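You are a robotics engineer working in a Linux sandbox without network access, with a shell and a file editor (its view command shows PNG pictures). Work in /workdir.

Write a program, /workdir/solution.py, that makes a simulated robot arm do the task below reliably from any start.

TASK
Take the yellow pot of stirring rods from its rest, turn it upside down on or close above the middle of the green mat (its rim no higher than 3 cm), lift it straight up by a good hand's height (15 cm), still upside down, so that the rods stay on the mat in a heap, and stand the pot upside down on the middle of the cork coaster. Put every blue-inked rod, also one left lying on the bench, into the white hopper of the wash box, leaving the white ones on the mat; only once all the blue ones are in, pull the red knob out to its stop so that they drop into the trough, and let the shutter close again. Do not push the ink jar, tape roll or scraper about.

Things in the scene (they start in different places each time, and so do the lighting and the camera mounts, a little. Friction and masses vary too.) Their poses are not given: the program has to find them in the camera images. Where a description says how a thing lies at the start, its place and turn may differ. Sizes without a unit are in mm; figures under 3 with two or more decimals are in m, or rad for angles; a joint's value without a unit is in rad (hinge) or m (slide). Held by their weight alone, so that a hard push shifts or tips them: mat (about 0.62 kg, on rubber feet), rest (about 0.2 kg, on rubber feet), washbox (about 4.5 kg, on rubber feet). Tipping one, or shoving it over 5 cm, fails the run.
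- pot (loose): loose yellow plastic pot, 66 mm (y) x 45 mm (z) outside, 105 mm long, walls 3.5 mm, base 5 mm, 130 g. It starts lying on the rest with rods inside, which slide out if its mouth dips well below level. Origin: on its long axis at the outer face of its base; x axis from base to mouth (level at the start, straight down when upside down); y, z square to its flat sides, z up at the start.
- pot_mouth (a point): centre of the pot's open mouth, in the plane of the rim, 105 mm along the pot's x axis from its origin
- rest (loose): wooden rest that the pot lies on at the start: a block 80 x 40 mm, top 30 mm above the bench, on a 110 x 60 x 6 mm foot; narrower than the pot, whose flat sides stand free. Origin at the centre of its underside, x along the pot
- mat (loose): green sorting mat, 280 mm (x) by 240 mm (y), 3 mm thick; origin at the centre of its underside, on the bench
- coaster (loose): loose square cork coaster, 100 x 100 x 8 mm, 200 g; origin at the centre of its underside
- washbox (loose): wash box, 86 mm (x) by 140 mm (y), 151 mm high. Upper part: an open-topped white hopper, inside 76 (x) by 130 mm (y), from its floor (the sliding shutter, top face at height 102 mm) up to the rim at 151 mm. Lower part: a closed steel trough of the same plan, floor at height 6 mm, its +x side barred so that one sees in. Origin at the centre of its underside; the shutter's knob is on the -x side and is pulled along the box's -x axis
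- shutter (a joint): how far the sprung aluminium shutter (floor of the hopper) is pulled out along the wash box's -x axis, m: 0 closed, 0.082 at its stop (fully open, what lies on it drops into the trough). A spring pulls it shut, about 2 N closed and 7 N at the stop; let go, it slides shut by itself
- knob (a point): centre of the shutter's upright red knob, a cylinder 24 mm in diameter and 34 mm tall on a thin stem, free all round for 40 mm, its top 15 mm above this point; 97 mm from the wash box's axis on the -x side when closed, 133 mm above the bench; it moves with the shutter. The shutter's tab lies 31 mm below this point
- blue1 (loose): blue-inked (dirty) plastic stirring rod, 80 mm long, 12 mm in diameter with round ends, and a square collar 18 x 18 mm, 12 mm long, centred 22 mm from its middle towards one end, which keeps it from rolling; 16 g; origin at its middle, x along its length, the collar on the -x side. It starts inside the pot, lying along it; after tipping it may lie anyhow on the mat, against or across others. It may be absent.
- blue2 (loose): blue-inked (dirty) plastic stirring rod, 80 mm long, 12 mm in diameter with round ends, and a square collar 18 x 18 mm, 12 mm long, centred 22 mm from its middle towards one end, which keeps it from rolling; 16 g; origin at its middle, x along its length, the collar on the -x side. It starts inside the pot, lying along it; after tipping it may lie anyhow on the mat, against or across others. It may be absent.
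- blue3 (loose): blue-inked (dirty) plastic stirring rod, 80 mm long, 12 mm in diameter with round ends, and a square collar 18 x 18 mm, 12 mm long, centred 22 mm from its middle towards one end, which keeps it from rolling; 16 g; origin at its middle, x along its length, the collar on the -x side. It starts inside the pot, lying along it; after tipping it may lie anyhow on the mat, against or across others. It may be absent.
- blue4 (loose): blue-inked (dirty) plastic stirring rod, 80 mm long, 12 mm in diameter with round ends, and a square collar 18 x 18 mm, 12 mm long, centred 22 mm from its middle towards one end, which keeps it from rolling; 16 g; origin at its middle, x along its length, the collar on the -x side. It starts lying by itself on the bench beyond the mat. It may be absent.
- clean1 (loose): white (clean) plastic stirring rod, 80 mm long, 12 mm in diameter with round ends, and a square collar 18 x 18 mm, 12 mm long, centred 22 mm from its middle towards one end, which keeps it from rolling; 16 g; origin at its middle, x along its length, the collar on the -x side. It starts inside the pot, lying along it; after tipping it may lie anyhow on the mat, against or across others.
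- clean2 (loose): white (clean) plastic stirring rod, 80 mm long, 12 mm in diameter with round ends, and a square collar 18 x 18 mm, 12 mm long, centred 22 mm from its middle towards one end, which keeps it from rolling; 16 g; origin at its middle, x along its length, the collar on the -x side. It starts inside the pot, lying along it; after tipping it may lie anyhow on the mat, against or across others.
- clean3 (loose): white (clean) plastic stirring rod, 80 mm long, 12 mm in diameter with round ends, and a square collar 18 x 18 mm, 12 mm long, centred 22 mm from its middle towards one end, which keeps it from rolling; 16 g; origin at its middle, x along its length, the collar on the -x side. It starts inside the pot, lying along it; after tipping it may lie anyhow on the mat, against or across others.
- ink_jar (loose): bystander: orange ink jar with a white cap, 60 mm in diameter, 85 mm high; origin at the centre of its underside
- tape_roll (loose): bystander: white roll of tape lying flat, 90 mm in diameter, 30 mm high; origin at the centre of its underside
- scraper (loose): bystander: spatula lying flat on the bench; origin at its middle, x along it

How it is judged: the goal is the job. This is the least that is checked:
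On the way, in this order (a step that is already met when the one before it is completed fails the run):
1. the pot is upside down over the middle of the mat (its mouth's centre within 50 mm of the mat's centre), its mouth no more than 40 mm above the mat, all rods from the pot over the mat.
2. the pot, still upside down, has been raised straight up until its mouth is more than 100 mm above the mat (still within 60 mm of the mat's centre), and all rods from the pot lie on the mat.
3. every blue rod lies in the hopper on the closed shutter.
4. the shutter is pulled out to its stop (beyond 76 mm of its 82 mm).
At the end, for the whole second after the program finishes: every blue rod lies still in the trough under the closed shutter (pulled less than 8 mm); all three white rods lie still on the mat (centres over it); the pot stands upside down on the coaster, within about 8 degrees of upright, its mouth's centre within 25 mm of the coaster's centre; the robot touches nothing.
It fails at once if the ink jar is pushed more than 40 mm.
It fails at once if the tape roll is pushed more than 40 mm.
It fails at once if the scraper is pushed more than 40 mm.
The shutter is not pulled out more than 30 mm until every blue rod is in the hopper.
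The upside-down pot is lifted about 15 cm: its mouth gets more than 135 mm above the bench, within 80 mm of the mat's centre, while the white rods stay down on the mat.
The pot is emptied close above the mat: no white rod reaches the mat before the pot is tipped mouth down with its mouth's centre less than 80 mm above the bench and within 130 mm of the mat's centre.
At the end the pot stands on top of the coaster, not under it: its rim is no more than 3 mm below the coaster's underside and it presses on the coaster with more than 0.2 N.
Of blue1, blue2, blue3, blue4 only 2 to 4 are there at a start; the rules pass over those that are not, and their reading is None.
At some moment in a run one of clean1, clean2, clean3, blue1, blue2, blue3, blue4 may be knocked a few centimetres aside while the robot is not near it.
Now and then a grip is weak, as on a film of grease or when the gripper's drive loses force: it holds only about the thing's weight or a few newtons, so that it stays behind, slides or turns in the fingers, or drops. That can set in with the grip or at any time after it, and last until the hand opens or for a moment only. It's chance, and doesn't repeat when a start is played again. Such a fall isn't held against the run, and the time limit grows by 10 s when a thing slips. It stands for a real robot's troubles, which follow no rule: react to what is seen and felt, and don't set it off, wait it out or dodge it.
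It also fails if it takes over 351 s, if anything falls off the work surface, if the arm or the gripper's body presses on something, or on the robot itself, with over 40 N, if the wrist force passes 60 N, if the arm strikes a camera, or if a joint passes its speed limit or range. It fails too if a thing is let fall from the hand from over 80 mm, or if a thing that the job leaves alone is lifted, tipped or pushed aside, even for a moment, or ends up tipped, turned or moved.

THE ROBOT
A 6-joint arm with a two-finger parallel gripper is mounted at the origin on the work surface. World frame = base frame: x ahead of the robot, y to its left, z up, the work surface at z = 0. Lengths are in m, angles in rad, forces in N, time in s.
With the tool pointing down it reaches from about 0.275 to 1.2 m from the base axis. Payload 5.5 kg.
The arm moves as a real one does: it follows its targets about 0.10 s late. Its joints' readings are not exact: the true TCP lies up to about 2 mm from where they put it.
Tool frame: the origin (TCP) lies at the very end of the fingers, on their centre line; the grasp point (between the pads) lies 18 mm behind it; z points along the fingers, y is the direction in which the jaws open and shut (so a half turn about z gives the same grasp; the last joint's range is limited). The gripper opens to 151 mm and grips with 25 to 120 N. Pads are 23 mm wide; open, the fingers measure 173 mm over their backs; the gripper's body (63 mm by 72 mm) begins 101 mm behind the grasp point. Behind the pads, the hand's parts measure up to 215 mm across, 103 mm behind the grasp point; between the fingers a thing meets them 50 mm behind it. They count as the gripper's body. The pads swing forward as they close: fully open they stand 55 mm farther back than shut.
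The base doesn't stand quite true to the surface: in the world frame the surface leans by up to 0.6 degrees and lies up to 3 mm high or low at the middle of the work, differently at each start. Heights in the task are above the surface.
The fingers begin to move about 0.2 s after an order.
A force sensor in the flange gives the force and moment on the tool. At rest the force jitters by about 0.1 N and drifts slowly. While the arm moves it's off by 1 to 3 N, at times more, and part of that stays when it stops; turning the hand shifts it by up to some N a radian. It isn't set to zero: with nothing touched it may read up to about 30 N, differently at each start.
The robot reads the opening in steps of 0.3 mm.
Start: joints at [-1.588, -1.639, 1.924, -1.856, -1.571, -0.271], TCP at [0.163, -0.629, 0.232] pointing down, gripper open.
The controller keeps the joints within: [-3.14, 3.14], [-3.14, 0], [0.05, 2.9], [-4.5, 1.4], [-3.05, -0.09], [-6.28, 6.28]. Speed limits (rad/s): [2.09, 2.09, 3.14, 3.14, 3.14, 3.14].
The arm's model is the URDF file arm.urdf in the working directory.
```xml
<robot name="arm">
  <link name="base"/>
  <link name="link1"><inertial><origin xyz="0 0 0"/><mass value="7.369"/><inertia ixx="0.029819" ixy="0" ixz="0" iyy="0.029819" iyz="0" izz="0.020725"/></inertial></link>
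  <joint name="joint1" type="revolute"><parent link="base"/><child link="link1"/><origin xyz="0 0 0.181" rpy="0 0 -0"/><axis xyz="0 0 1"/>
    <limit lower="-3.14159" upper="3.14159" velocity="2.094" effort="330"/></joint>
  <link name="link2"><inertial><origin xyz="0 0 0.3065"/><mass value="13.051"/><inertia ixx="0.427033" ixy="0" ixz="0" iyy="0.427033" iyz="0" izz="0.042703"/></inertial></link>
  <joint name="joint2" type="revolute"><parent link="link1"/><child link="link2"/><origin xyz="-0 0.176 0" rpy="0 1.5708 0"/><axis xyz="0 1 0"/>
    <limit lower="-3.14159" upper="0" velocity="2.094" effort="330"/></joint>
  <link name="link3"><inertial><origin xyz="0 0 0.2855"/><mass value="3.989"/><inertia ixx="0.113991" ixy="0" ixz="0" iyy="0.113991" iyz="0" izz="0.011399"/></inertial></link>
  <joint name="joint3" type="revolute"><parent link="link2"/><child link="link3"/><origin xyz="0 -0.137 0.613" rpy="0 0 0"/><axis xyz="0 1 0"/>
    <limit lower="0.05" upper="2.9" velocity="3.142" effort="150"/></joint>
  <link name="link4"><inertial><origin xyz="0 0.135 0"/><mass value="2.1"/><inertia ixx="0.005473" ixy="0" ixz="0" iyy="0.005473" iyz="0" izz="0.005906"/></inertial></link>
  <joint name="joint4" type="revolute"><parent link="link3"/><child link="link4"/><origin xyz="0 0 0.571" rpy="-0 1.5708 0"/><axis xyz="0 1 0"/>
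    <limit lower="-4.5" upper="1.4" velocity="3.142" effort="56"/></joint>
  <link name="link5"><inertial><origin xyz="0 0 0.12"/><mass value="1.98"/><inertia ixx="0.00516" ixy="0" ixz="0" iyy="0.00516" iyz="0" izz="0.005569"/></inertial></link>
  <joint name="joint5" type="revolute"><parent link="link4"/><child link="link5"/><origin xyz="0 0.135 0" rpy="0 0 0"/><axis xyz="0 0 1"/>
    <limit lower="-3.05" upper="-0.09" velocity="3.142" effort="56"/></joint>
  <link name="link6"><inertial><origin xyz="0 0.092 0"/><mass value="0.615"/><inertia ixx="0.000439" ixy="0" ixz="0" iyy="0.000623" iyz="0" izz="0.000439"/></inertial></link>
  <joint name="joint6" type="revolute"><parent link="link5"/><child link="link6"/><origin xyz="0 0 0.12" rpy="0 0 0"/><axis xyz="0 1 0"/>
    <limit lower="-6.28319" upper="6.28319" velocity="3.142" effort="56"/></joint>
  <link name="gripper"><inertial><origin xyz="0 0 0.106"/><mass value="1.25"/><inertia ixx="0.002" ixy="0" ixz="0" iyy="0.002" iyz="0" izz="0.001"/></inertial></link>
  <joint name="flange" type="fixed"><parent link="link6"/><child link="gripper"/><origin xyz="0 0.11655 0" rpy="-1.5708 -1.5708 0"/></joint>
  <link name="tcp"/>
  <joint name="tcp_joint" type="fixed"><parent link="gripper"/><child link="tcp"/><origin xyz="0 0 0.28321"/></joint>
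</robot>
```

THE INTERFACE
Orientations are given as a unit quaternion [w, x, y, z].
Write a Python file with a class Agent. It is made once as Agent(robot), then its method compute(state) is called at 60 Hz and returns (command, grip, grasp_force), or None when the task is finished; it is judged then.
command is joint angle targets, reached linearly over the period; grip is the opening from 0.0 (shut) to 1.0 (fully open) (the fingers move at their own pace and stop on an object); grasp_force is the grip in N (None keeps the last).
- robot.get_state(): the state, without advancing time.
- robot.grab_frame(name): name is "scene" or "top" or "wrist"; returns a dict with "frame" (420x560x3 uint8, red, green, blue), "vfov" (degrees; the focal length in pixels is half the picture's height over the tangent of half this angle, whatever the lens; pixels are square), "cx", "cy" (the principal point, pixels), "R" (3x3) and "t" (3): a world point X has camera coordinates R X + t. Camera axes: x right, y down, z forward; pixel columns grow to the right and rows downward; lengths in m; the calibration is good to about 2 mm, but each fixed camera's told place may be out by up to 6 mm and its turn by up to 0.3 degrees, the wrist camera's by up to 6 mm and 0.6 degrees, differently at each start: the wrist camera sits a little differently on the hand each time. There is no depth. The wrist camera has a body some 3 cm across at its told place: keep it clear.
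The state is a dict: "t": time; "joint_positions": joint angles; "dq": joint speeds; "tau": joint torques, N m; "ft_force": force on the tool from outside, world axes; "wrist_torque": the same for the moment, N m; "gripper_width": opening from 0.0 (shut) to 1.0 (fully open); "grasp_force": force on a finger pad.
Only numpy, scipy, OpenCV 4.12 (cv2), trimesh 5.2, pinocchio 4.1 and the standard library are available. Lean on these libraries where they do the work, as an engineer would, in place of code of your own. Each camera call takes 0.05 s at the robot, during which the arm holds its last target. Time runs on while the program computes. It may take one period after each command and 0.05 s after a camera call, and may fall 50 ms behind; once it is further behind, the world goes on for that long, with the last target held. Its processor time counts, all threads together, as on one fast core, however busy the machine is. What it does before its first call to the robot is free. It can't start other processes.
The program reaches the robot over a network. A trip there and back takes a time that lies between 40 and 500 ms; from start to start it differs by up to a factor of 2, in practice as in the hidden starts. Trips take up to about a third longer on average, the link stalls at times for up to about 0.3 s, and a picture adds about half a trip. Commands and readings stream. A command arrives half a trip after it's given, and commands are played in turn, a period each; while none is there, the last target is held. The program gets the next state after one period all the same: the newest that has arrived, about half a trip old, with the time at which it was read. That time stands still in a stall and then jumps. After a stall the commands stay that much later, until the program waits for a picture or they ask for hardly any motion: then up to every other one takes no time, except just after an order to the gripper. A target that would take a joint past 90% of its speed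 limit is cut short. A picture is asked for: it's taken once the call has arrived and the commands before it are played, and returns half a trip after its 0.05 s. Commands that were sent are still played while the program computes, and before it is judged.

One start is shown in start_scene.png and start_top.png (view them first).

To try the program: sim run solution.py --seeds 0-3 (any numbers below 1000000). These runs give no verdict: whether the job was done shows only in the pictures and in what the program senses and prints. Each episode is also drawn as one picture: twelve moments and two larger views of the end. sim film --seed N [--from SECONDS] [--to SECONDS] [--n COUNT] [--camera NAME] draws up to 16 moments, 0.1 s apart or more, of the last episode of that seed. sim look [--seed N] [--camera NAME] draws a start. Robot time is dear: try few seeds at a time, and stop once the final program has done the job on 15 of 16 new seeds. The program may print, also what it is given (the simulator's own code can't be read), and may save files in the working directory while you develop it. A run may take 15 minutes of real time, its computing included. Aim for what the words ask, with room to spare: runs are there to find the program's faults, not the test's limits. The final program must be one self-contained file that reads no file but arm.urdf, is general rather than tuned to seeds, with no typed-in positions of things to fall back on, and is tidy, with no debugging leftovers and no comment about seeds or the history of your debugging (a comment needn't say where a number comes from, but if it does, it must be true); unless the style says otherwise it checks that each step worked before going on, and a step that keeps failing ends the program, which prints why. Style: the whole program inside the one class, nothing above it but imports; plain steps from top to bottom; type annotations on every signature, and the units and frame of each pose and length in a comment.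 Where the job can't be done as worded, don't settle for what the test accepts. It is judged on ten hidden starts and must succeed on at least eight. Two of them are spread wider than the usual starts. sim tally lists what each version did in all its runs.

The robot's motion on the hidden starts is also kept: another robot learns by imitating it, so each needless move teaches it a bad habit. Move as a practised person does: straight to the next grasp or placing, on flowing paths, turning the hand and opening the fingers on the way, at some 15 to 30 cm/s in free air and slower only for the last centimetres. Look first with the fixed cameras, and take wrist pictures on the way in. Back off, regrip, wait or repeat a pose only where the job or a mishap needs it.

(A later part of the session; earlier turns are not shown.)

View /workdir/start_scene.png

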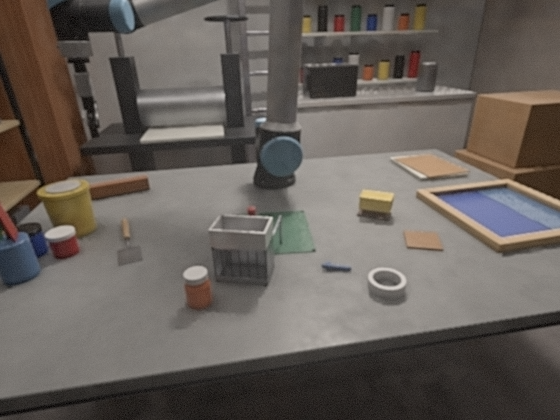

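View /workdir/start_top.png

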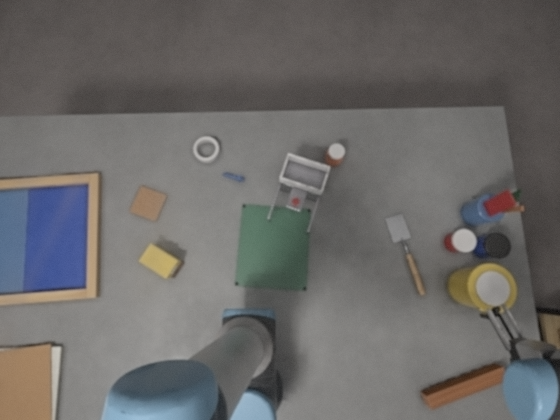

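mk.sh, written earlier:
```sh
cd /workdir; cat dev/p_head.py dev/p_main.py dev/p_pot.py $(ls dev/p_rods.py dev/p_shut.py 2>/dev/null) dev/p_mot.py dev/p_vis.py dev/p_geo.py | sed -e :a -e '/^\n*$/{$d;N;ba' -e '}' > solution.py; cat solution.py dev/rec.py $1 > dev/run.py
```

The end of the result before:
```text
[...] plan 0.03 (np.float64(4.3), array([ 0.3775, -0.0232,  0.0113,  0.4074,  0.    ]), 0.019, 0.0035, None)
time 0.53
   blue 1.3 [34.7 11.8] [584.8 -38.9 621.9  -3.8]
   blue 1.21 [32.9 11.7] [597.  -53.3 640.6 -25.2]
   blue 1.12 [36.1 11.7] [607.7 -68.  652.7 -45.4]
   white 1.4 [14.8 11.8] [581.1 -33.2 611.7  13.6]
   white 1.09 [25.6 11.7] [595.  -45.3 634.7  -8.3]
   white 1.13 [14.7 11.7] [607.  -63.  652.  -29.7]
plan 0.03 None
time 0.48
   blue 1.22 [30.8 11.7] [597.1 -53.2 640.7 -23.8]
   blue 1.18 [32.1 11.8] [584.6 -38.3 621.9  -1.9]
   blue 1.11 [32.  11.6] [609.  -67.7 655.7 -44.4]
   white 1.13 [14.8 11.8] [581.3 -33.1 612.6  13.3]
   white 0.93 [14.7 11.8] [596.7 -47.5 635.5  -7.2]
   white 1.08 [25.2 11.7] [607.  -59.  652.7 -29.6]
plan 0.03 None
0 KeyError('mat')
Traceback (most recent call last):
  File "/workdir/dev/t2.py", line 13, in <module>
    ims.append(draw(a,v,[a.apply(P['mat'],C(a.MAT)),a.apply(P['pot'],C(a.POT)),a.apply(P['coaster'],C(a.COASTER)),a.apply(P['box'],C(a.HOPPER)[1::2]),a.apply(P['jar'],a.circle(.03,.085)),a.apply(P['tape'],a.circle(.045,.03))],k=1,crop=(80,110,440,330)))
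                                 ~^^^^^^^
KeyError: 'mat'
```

```bash
cd /workdir; cat > dev/ed.py <<'E'
def sub(fn,a,b,new):
    fn='/workdir/dev/'+fn; s=open(fn).read(); i=s.index(a); j=s.index(b,i) if b else len(s); open(fn,'w').write(s[:i]+new+s[j:])
def rep(fn,a,b):
    fn='/workdir/dev/'+fn; s=open(fn).read(); assert a in s,a; open(fn,'w').write(s.replace(a,b))
E
python - <<'E'
import sys; sys.path.insert(0,'dev')
from ed import *
S='p_rodsee.py'
sub(S,'    def refine_rod','    def blue_patches','''    def rate_rods(self, views: Sequence[SimpleNamespace], rods: np.ndarray, floor: float,
                  ) -> tuple[np.ndarray, np.ndarray]:
        """Rods brought to their true length, and their scores: fitting the views and lying low."""
        ways = rods[:, 1:] - rods[:, :1]
        ways *= np.ptp(self.ROD_ENDS) / np.linalg.norm(ways, axis=2, keepdims=True)
        rods = rods.mean(1, keepdims=True) + ways * [[-0.5], [0.5]]
        raised = rods[..., 2] - floor - self.ROD_AT_REST
        scores = np.mean([self.rod_match(view, rods) for view in views], 0)
        return rods, scores - np.maximum(2 * raised, -40 * raised).mean(1)

    def refine_rods(self, views: Sequence[SimpleNamespace], rods: np.ndarray, floor: float,
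                    steps: np.ndarray) -> tuple[np.ndarray, np.ndarray]:
        """Improve each rod by random search with ever smaller `steps` (m); also give the scores."""
        random, eye, each = np.random.default_rng(0), views[-1].camera[:3, 3], np.arange(len(rods))
        for step in steps:
            shifts = random.normal(size=(40, 1, 2, 3)) * (random.random((40, 1, 2, 3)) < 0.5) * step
            shifts[::2, :, 1], shifts[0] = shifts[::2, :, 0], 0
            sights = (eye - rods) / (eye - rods)[..., 2:]
            tries = rods + shifts * [1, 1, 0] + 3 * shifts[..., 2:] * sights
            tries, scores = self.rate_rods(views, tries.reshape(-1, 2, 3), floor)
            best = scores.reshape(40, -1).argmax(0) * len(rods) + each
            rods, scores = tries[best], scores[best]
        return rods, scores

    def best_rod(self, views: Sequence[SimpleNamespace], guesses: np.ndarray, floor: float,
                 ) -> tuple[np.ndarray, float]:
        """The best rod to be made of some guesses: first in the last view, then in depth too."""
        rods, scores = self.refine_rods(views[-1:], guesses, floor, np.array([0.003, 0.002, 0.001]))
        rod, eye = rods[scores.argmax()], views[-1].camera[:3, 3]
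        heights = np.dstack(np.meshgrid(*[np.arange(0, 0.032, 0.003)] * 2)).reshape(-1, 2)
        rises = floor + self.ROD_AT_REST + heights - rod[:, 2]
        rods = rod + rises[..., None] * (eye - rod) / (eye - rod)[:, 2:]
        rods, scores = self.rate_rods(views, rods, floor)
        starts = [0, *np.argsort(-scores)[:2]]
        rods, scores = self.refine_rods(views, rods[starts], floor, np.array([0.002, 0.0015, 0.001]))
        rods, scores = self.refine_rods(views, rods[[scores.argmax()]], floor, np.geomspace(0.001, 0.0003, 6))
        return rods[0], scores[0]

    def find_rods(self, views: Sequence[SimpleNamespace], around: np.ndarray) -> list[SimpleNamespace]:
        """The rods near a place, from one or two wrist views between which they have not moved."""
        found, colours = [], [self.rod_colours(view) for view in views]
        for colour, most, least in (("blue", 4, 0.45), ("white", 3, 0.3)):
            for view, evidence in zip(views, colours):
                view.layers = np.dstack([view.rgb, evidence[colour]])
            guesses = self.rod_guesses(views[-1], colours[-1][colour], around, around[2] + 0.012)
            guesses = guesses[self.distance_to_things(guesses.mean(1)) > 0]
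            for _ in range(min(most, len(guesses))):
                scores = self.rod_match(views[-1], guesses)
                if scores.max() < 0.1:
                    break
                floor = self.floor_height(guesses[scores.argmax()].mean(0))
                rod, score = self.best_rod(views, guesses[np.argsort(-scores)[:4]], floor)
                if score < least:
                    break
                floor = self.floor_height(rod).max()
                found.append(SimpleNamespace(colour=colour, ends=rod, floor=floor, score=score))
                centres, radii = self.rod_balls(rod)
                for view in views:
                    covered = np.zeros_like(view.hidden)
                    self.paint(view, covered, centres, radii + 0.001)
                    view.layers[covered > 0, 3] = 0
        return found

''')
rep(S,"view: SimpleNamespace, layers: np.ndarray, rods: np.ndarray","view: SimpleNamespace, rods: np.ndarray")
rep(S,"values = self.sample(layers,","values = self.sample(view.layers,")
rep('p_rods.py','        layers = np.dstack([view.rgb, self.rod_colours(view)["blue"]])\n        scores = self.rod_match(view, layers,','        view.layers = np.dstack([view.rgb, self.rod_colours(view)["blue"]])\n        scores = self.rod_match(view,')
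rep('p_head.py','    POT_LEAN','    ROD_AT_REST = np.array([0.009, 0.006])  # m, how high those two lie over a flat floor\n    POT_LEAN')
rep('t3.py',"    for ij in","    a.bench=np.array([-.0106,.0015,-.0007+.0106*.5858+.0015*.077])\n    for ij in")
rep('t2.py',"    try: a.find_things(v)","    p=a.best_patch(v,a.GREEN,.13,0,(.28,.24),'mat'); a.places['mat']=a.on_bench(*p.place,p.yaw)\n    try: a.find_things(v); print(i,[(s.place[:2].round(2),s.crowded) for s in a.blue_patches(v)],end=' ')")
E
sh dev/mk.sh; python dev/t3.py; python -m cProfile -s tottime dev/t3.py | grep -A14 tottime;  python dev/t2.py
```

View /workdir/m.png

```text
time 0.4
   blue 1.4 [9.1 8.2] [ 455.6 -129.7  500.9  -96.7]
   blue 1.13 [11.9 10.1] [450.2 -31.4 503.  -49.7]
   blue 1.09 [9.2 6.4] [ 503.8 -166.5  527.3 -115.7]
   white 1.84 [9.3 7.9] [ 481.8 -136.8  517.5  -93.7]
   white 1.8 [9.3 9.3] [448.2 -70.3 504.1 -68. ]
   white 1.8 [9.  6.4] [ 455.5 -110.3  502.3  -79.7]
plan 0.03 (np.float64(3.2), array([ 0.4991, -0.1764,  0.0041,  1.136 ,  0.    ]), 0.03, 0.004, None)
time 0.37
   blue 1.38 [ 9.1 24.2] [477.  -17.9 522.9  10.3]
   blue 1.36 [10.4 26.2] [459.9  11.5 509.7  31.6]
   white 1.64 [11.1  5.9] [489.5   7.2 536.2  37.6]
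   white 1.43 [9.1 6.2] [518.6   0.2 571.9  17.1]
   white 1.27 [9.2 6.2] [497.3  37.6 544.6  67.4]
plan 0.02 (np.float64(9.9), array([ 0.4737, -0.0199,  0.0043,  0.5499,  0.    ]), 0.024, 0.003, array([ 0.4482, -0.0355,  0.002 ]))
time 0.42
   blue 1.42 [20.9  6.3] [433.9 -58.9 481.4 -33.2]
   blue 1.27 [20.6  6. ] [445.5 -76.  499.3 -70.9]
   blue 0.98 [9.1 7. ] [394.7 -14.7 447.    5. ]
   white 1.78 [9.  5.9] [405.7 -52.7 446.3 -14.3]
   white 1.28 [8.9 5.9] [431.6 -84.1 475.3 -49.3]
   white 1.11 [9.7 5.9] [420.5 -69.2 459.4 -29.1]
plan 0.03 (np.float64(3.6), array([ 0.3909, -0.0161,  0.011 ,  0.3597,  0.    ]), 0.024999999999999998, 0.0035, None)
time 0.4
   blue 1.34 [30.7  5.8] [585.2 -38.3 621.5  -3.7]
   blue 1.26 [28.2  6.3] [598.3 -53.6 640.8 -24.5]
   blue 1.15 [28.7  5.8] [610.6 -67.3 656.3 -44.4]
   white 1.47 [9. 6.] [582.  -32.5 612.6  14.2]
   white 1.16 [20.4  6.1] [595.5 -44.1 636.3  -8.5]
   white 1.17 [13.5  5.6] [608.4 -61.8 653.5 -29.6]
plan 0.02 None
time 0.36
   blue 1.28 [29.4  5.8] [585.1 -38.5 621.5  -3. ]
   blue 1.2 [32.1  5.7] [610.5 -67.9 654.2 -44.9]
   blue 1.21 [28.3  6.1] [597.9 -53.4 640.7 -25. ]
   white 1.22 [9. 6.] [581.5 -32.  612.7  14.4]
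   white 1.1 [23.4  6.4] [607.6 -58.4 653.  -30.3]
   white 1.02 [10.2  5.8] [595.4 -46.  636.2  -8. ]
plan 0.02 None
   ncalls  tottime  percall  cumtime  percall filename:lineno(function)
       20    0.424    0.021    0.641    0.032 solution.py:753(rod_colours)
      724    0.332    0.000    0.824    0.001 solution.py:794(rod_match)
       30    0.273    0.009    0.273    0.009 {built-in method scipy.ndimage._nd_image.min_or_max_filter1d}
    93/89    0.196    0.002    0.205    0.002 {built-in method _imp.create_dynamic}
     7230    0.168    0.000    0.168    0.000 {built-in method _pickle.load}
      300    0.153    0.001    0.153    0.001 {warpPerspective}
        1    0.146    0.146    0.146    0.146 {imwrite}
      724    0.144    0.000    0.144    0.000 {remap}
       20    0.103    0.005    0.103    0.005 {morphologyEx}
      512    0.100    0.000    0.100    0.000 {built-in method marshal.loads}
     2852    0.084    0.000    0.128    0.000 solution.py:595(lowest_tip)
     1238    0.084    0.000    0.084    0.000 solution.py:1139(project)
    13347    0.079    0.000    0.079    0.000 {method 'reduce' of 'numpy.ufunc' objects}
     3348    0.077    0.000    0.125    0.000 _index_tricks_impl.py:344(__getitem__)
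0 [] 1 [(array([0.62, 0.13]), np.False_)] 2 [(array([ 0.67, -0.02]), np.False_)] 3 [] 4 [(array([ 0.61, -0.09]), np.False_)] 5 [(array([ 0.68, -0.12]), np.False_)] 6 [(array([0.63, 0.  ]), np.False_)] 7 [] 8 [] 9 [(array([0.66, 0.14]), np.False_)] 10 [] 11 [] 12 [(array([ 0.7 , -0.12]), np.False_)] 13 [(array([ 0.7 , -0.02]), np.False_)] 14 [(array([0.7, 0. ]), np.False_)] 15 [(array([ 0.7 , -0.04]), np.False_)] 16 [(array([0.61, 0.09]), np.False_)] 17 [(array([ 0.7 , -0.07]), np.False_)] 18 [(array([0.66, 0.08]), np.False_)] 19 [(array([ 0.62, -0.01]), np.False_)] 20 [(array([0.69, 0.02]), np.False_)] 21 [(array([0.56, 0.11]), np.False_)] 22 [(array([0.68, 0.13]), np.False_)] 23 [(array([ 0.66, -0.05]), np.False_)] 24 [(array([ 0.68, -0.1 ]), np.False_)] 25 [] 26 [(array([ 0.64, -0.03]), np.False_)] 27 [(array([ 0.7 , -0.13]), np.False_)] 28 [(array([ 0.59, -0.06]), np.False_)] 29 [(array([ 0.62, -0.12]), np.False_)] 30 [(array([0.67, 0.03]), np.False_)] 31 [(array([ 0.63, -0.03]), np.False_)] 32 [(array([ 0.67, -0.04]), np.False_)] 33 [] 34 [(array([ 0.69, -0.09]), np.False_)] 35 [(array([ 0.6 , -0.12]), np.False_)] 36 [] 37 [] 38 [(array([ 0.59, -0.12]), np.False_)] 39 [(array([0.67, 0.03]), np.False_)] 0.19101381301879883
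```

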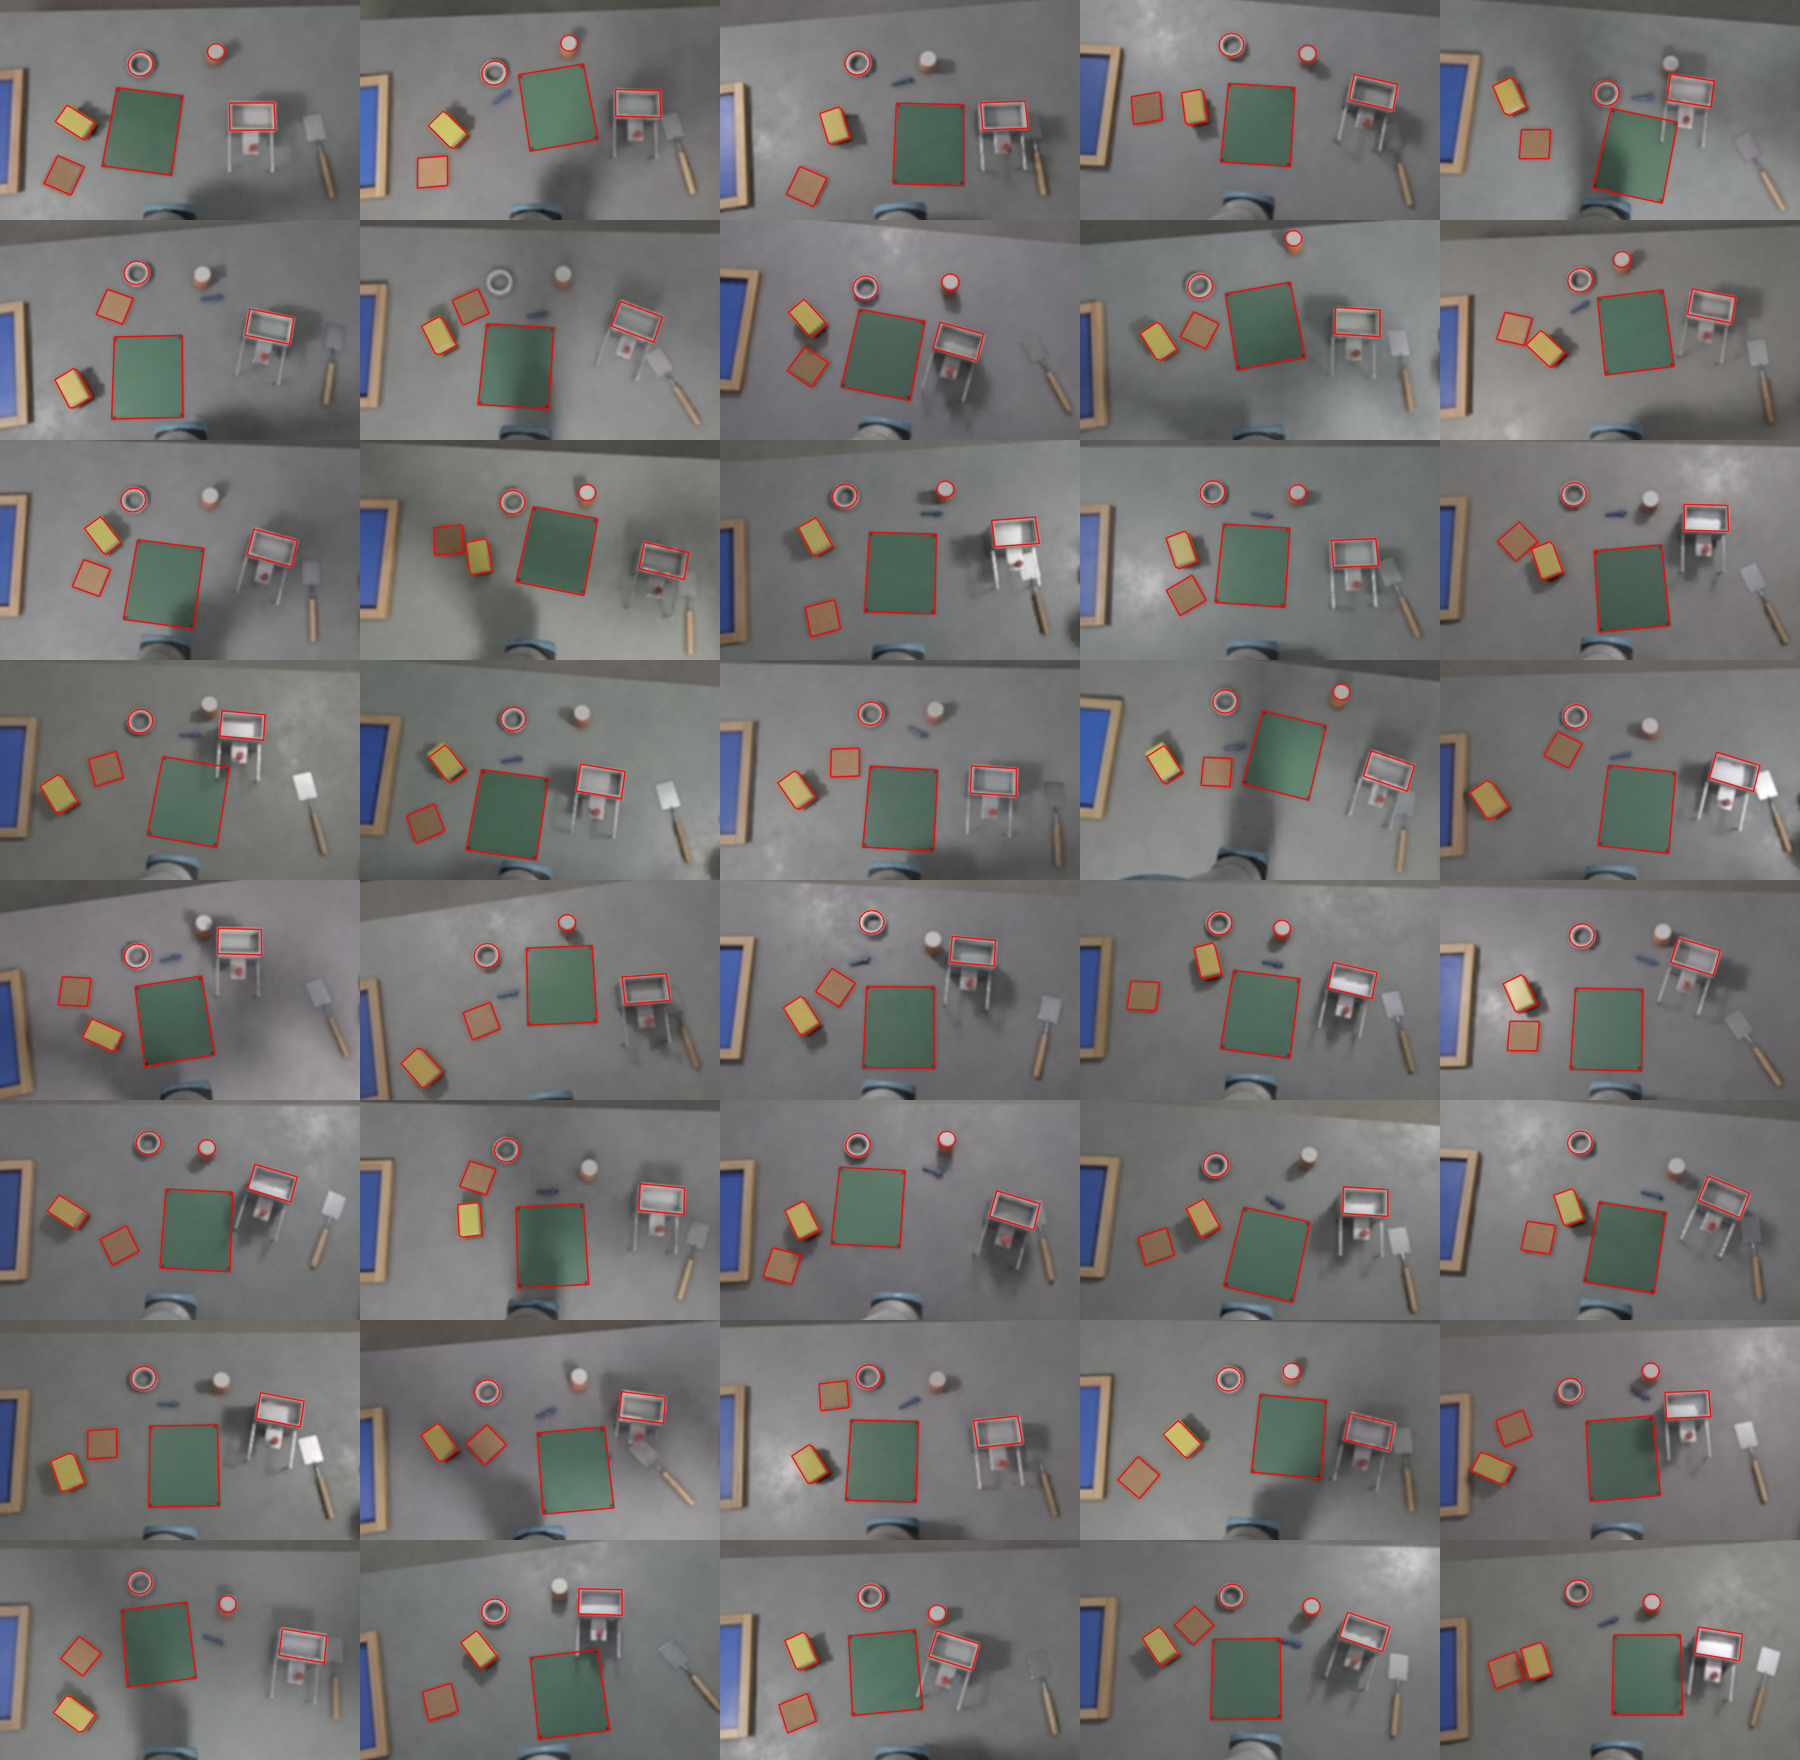

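```bash
cd /workdir; python - <<'E'
import sys; sys.path.insert(0,'dev')
from ed import *
S='p_rodsee.py'
sub(S,'    def rate_rods','    def find_rods','''    def rate_rods(self, views: Sequence[SimpleNamespace], rods: np.ndarray, floor: float | None,
                  taken: np.ndarray) -> tuple[np.ndarray, np.ndarray]:
        """Rods and their scores: for fitting the views, lying low and keeping out of `taken` rods.

        Without a `floor` (world z, m) their depth is still open, so their length may be off too.
        """
        ways = rods[:, 1:] - rods[:, :1]
        stretch = np.linalg.norm(ways, axis=2, keepdims=True) / np.ptp(self.ROD_ENDS)
        if floor is None:
            return rods, self.rod_match(views[-1], rods) - 6 * (stretch.ravel() - 1) ** 2
        rods = rods.mean(1, keepdims=True) + ways / stretch * [[-0.5], [0.5]]
        raised = rods[..., 2] - floor - self.ROD_AT_REST
        scores = np.mean([self.rod_match(view, rods) for view in views], 0)
        scores -= np.maximum(2 * raised, -40 * raised).mean(1)
        if len(taken):
            along = np.linspace(-0.034, 0.034, 12)
            radii = np.where(np.abs(along + 0.022) < 0.003, 0.0085, 0.0055)
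            apart = cdist(self.rod_points(rods, along).reshape(-1, 3), self.rod_points(taken, along).reshape(-1, 3))
            overlap = radii[:, None, None] + radii - apart.reshape(len(rods), 12, -1, 12)
            scores -= 40 * np.maximum(overlap.max((1, 2, 3)), 0)
        return rods, scores

    def refine_rods(self, views: Sequence[SimpleNamespace], rods: np.ndarray, floor: float | None,
                    taken: np.ndarray, steps: Sequence[float]) -> tuple[np.ndarray, np.ndarray]:
        """Improve each rod by random search with ever smaller `steps` (m); also give the scores."""
        random, eye, each = np.random.default_rng(0), views[-1].camera[:3, 3], np.arange(len(rods))
        for step in steps:
            shifts = random.normal(size=(40, 1, 2, 3)) * (random.random((40, 1, 2, 3)) < 0.5) * step
            shifts[::3, :, 1], shifts[0] = shifts[::3, :, 0], 0
            sights = (eye - rods) / (eye - rods)[..., 2:] * (floor is not None)
            tries = rods + shifts * [1, 1, 0] + 3 * shifts[..., 2:] * sights
            tries, scores = self.rate_rods(views, tries.reshape(-1, 2, 3), floor, taken)
            best = scores.reshape(40, -1).argmax(0) * len(rods) + each
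            rods, scores = tries[best], scores[best]
        return rods, scores

    def best_rod(self, views: Sequence[SimpleNamespace], guesses: np.ndarray, floor: float,
                 taken: np.ndarray) -> tuple[np.ndarray, float]:
        """The best rod to be made of some guesses: first in the last view, then in depth too."""
        rods, scores = self.refine_rods(views, guesses, None, taken, [0.003, 0.002, 0.0012])
        (rod,), _ = self.refine_rods(views, rods[[scores.argmax()]], None, taken, [0.002, 0.001, 0.0005, 0.0005])
        heights = np.dstack(np.meshgrid(*[np.arange(0, 0.032, 0.0025)] * 2)).reshape(-1, 2)
        rises, eye = floor + self.ROD_AT_REST + heights - rod[:, 2], views[-1].camera[:3, 3]
        rods = rod + rises[..., None] * (eye - rod) / (eye - rod)[:, 2:]
        rods, scores = self.rate_rods(views, rods, floor, taken)
        starts = rods[[0, *np.argsort(-scores)[:2]]]
        rods, scores = self.refine_rods(views, starts, floor, taken, [0.0015, 0.001, 0.0007])
        rods, scores = self.refine_rods(views, rods[[scores.argmax()]], floor, taken, np.geomspace(0.001, 0.0003, 5))
        return rods[0], scores[0]

''')
rep(S,"guesses[np.argsort(-scores)[:4]], floor)","guesses[np.argsort(-scores)[:4]], floor,\n                                           np.array([rod.ends for rod in found]))")
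rep(S,"        peaks = (responses == maximum_filter(responses, (3, 3, 9))) & (responses > 0.15)","""        around_each = np.array([cv2.dilate(response, np.ones((3, 9))) for response in responses])
        around_each[1:-1] = np.maximum(around_each[1:-1], np.maximum(around_each[2:], around_each[:-2]))
        peaks = (responses == around_each) & (responses > 0.15)""")
rep('p_head.py',"from scipy.ndimage import maximum_filter\n","")
rep(S,"""        mat_greenness = cv2.morphologyEx(cv2.blur(greenness, (5, 5)), cv2.MORPH_CLOSE, np.ones((91, 91)))
""","""        small = cv2.resize(greenness, None, fx=0.25, fy=0.25, interpolation=cv2.INTER_AREA)
        mat_greenness = cv2.resize(cv2.morphologyEx(small, cv2.MORPH_CLOSE, np.ones((23, 23))), value.shape[::-1])
""")
rep(S,"value.shape[::-1]) + 1.0","value.shape[::-1]) + np.float32(1)")
R='p_rods.py'
sub(R,'    def blockers','    def remember','')
rep(R,'''            grasp = self.plan_grasp(wanted, rods) or self.plan_grasp(self.blockers(rods), rods)
            self.require(grasp, "no rod can be reached with the fingers")
''','''            grasp = self.plan_grasp(wanted, rods)
            if grasp is None:
                yield from self.loosen(wanted[0], rods)
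                self.rod_sites.insert(0, self.site(wanted[0].ends.mean(0), site.yaw, True))
                continue
''')
rep(R,'    def pick_up(','''    def loosen(self, rod: SimpleNamespace, rods: Sequence[SimpleNamespace]) -> Step:
        """Push a rod that cannot be gripped, and what lies in the way, with the shut fingers."""
        centres = np.vstack([self.rod_balls(other.ends)[0] for other in rods])
        inward = (self.places["mat"][:3, 3] - rod.ends.mean(0)) * [1, 1, 0]
        pushes, costs = [], []
        for end, yaw, run_up in product(rod.ends, np.radians(np.arange(0, 360, 20)), (0.03, 0.05, 0.07)):
            way = self.heading(yaw)
            hand_yaw = self.nearest_angle(yaw, self.pose[3], np.pi / 2)
            start, stop = (np.r_[(end + far * way)[:2], rod.floor + 0.005, hand_yaw, 0.0] for far in (-run_up, 0.01))
            if (cdist([start[:2]], centres[:, :2]).min() > 0.027
                    and min(self.clearance(pose, 0.0) for pose in (start, stop, self.shifted(start, 0.05))) > 0.004
                    and self.distance_to_things(end + 0.045 * way) > 0.01):
                pushes.append((start, stop))
                costs.append(run_up - 0.3 * inward @ way + 0.03 * abs(way @ (rod.ends[1] - rod.ends[0])) / 0.056)
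        self.require(pushes, "a rod lies where the fingers cannot get at it")
        start, stop = pushes[int(np.argmin(costs))]
        self.grip = 0.0
        yield from self.travel(self.shifted(start, 0.045), [(start, 0.08)])
        yield from self.creep(stop, np.linalg.norm(stop - start) / 0.03, (start - stop)[:3] / np.linalg.norm(stop - start), 5.0)
        self.way_out = [(self.shifted(self.pose, 0.05), 0.15)]

    def pick_up(''')
rep('t2.py',"print(i,[(s.place[:2].round(2),s.crowded) for s in a.blue_patches(v)],end=' ')","print(i,(a.places['jar'][:2,3]).round(2),a.places['tape'][:2,3].round(2),end=' ')")
E
sh dev/mk.sh; python dev/t3.py; python dev/t2.py
```

```text
time 0.45
   blue 1.4 [10.2  6.5] [ 456.  -129.4  501.1  -96.4]
   blue 1.09 [9.3 6.3] [ 503.9 -166.6  527.2 -115.7]
   blue 1.13 [ 9.2 15.1] [448.5 -30.  500.5 -50.1]
   white 1.84 [9.1 6.1] [ 481.9 -136.5  517.7  -93.6]
   white 1.8 [9.9 8.4] [448.3 -70.4 504.2 -67.9]
   white 1.8 [9. 6.] [ 455.6 -110.4  502.3  -79.6]
plan 0.04 (np.float64(3.2), array([ 0.4994, -0.1765,  0.0041,  1.1415,  0.    ]), 0.03, 0.004, None)
time 0.42
   blue 1.38 [ 8.9 24.2] [477.  -18.  522.8  10.3]
   blue 1.36 [ 9.2 26. ] [459.4  12.3 509.2  31.6]
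   white 1.65 [9.1 6.1] [489.2   7.3 536.2  37.5]
   white 1.4 [7.8 8.4] [518.7   0.2 572.1  17. ]
   white 1.31 [9.2 6.2] [495.8  36.8 543.3  66.3]
plan 0.02 (np.float64(6.3), array([ 0.468 , -0.0235,  0.0042,  0.5524,  0.    ]), 0.022, 0.0015, None)
time 0.45
   blue 1.48 [27.8  6. ] [433.3 -59.9 478.4 -34.9]
   blue 1.25 [27.5  5.7] [444.7 -75.7 496.1 -71.4]
   blue 0.99 [9.1 6. ] [394.8 -15.6 446.3   6.3]
   white 1.79 [9.  5.9] [405.4 -52.6 446.3 -14.4]
   white 1.28 [8.9 5.9] [431.8 -84.1 475.5 -49.2]
   white 1.11 [10.2  5.9] [420.3 -69.5 459.1 -29.3]
plan 0.03 (np.float64(4.3), array([ 0.3774, -0.0231,  0.0113,  0.4024,  0.    ]), 0.019, 0.0035, None)
time 0.47
   blue 1.34 [30.8  6. ] [585.  -38.5 621.4  -4. ]
   blue 1.21 [33.1  6.1] [599.1 -53.2 638.7 -24.1]
   blue 1.16 [26.8  5.7] [609.5 -66.4 656.4 -44.2]
   white 1.48 [9. 6.] [581.9 -32.4 612.7  14.3]
   white 1.15 [13.5  5.8] [596.  -46.1 636.4  -8.1]
   white 1.15 [8.6 6. ] [609.3 -64.2 653.4 -29.8]
plan 0.03 (np.float64(9.9), array([ 0.5824, -0.041 ,  0.0287, -2.3819,  0.    ]), 0.027999999999999997, 0.003, array([ 0.5622, -0.0601,  0.0487]))
time 0.45
   blue 1.29 [29.8  5.8] [585.1 -38.6 621.3  -3.3]
   blue 1.26 [27.4  6. ] [598.2 -53.5 641.3 -24.8]
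   blue 1.16 [30.   5.8] [611.3 -68.4 655.5 -43.7]
   white 1.22 [9. 6.] [581.7 -32.  612.7  14.5]
   white 1.02 [9.8 5.9] [595.2 -45.8 636.4  -8.1]
   white 1.06 [12.8  6.1] [607.5 -61.6 653.1 -29.9]
plan 0.02 None
0 [ 0.75 -0.14] [0.74 0.13] 1 [ 0.79 -0.12] [0.71 0.15] 2 [-0.01  0.35] [0.74 0.14] 3 [ 0.75 -0.18] [0.81 0.09] 4 [-0.04 -0.41] [0.63 0.04] 5 [-0.    0.58] [0.78 0.15] 6 [-0.01  0.5 ] [0.   0.47] 7 [ 0.71 -0.19] [0.72 0.11] 8 [ 0.88 -0.14] [0.73 0.2 ] 9 [ 0.8  -0.02] [0.75 0.13] 10 [-0.01  0.39] [0.75 0.16] 11 [ 0.75 -0.18] [0.74 0.09] 12 [ 0.76 -0.17] [0.77 0.19] 13 [ 0.75 -0.15] [0.78 0.16] 14 [-0.01  0.29] [0.78 0.15] 15 [-0.01  0.47] [0.75 0.13] 16 [-0.04 -0.39] [0.76 0.08] 17 [-0.01  0.45] [0.78 0.09] 18 [ 0.82 -0.3 ] [0.82 0.11] 19 [-0.01  0.34] [0.77 0.15] 20 [-0.01  0.52] [0.69 0.14] 21 [ 0.79 -0.11] [0.7  0.18] 22 [-0.01  0.43] [0.82 0.09] 23 [ 0.77 -0.09] [0.82 0.13] 24 [-0.01  0.41] [0.77 0.13] 25 [ 0.77 -0.11] [0.82 0.1 ] 26 [-0.01  0.41] [0.79 0.11] 27 [ 0.8  -0.18] [0.81 0.14] 28 [-0.04 -0.42] [0.74 0.15] 29 [-0.01  0.41] [0.82 0.13] 30 [-0.01  0.27] [0.76 0.12] 31 [-0.04 -0.58] [0.71 0.18] 32 [-0.    0.54] [0.77 0.1 ] 33 [ 0.76 -0.12] [0.76 0.1 ] 34 [ 0.76 -0.12] [0.72 0.17] 35 [ 0.71 -0.18] [0.82 0.13] 36 [-0.05 -0.6 ] [0.71 0.15] 37 [ 0.67 -0.14] [0.76 0.1 ] 38 [ 0.7  -0.19] [0.77 0.09] 39 [ 0.72 -0.12] [0.79 0.14] 0.21665358543395996
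```

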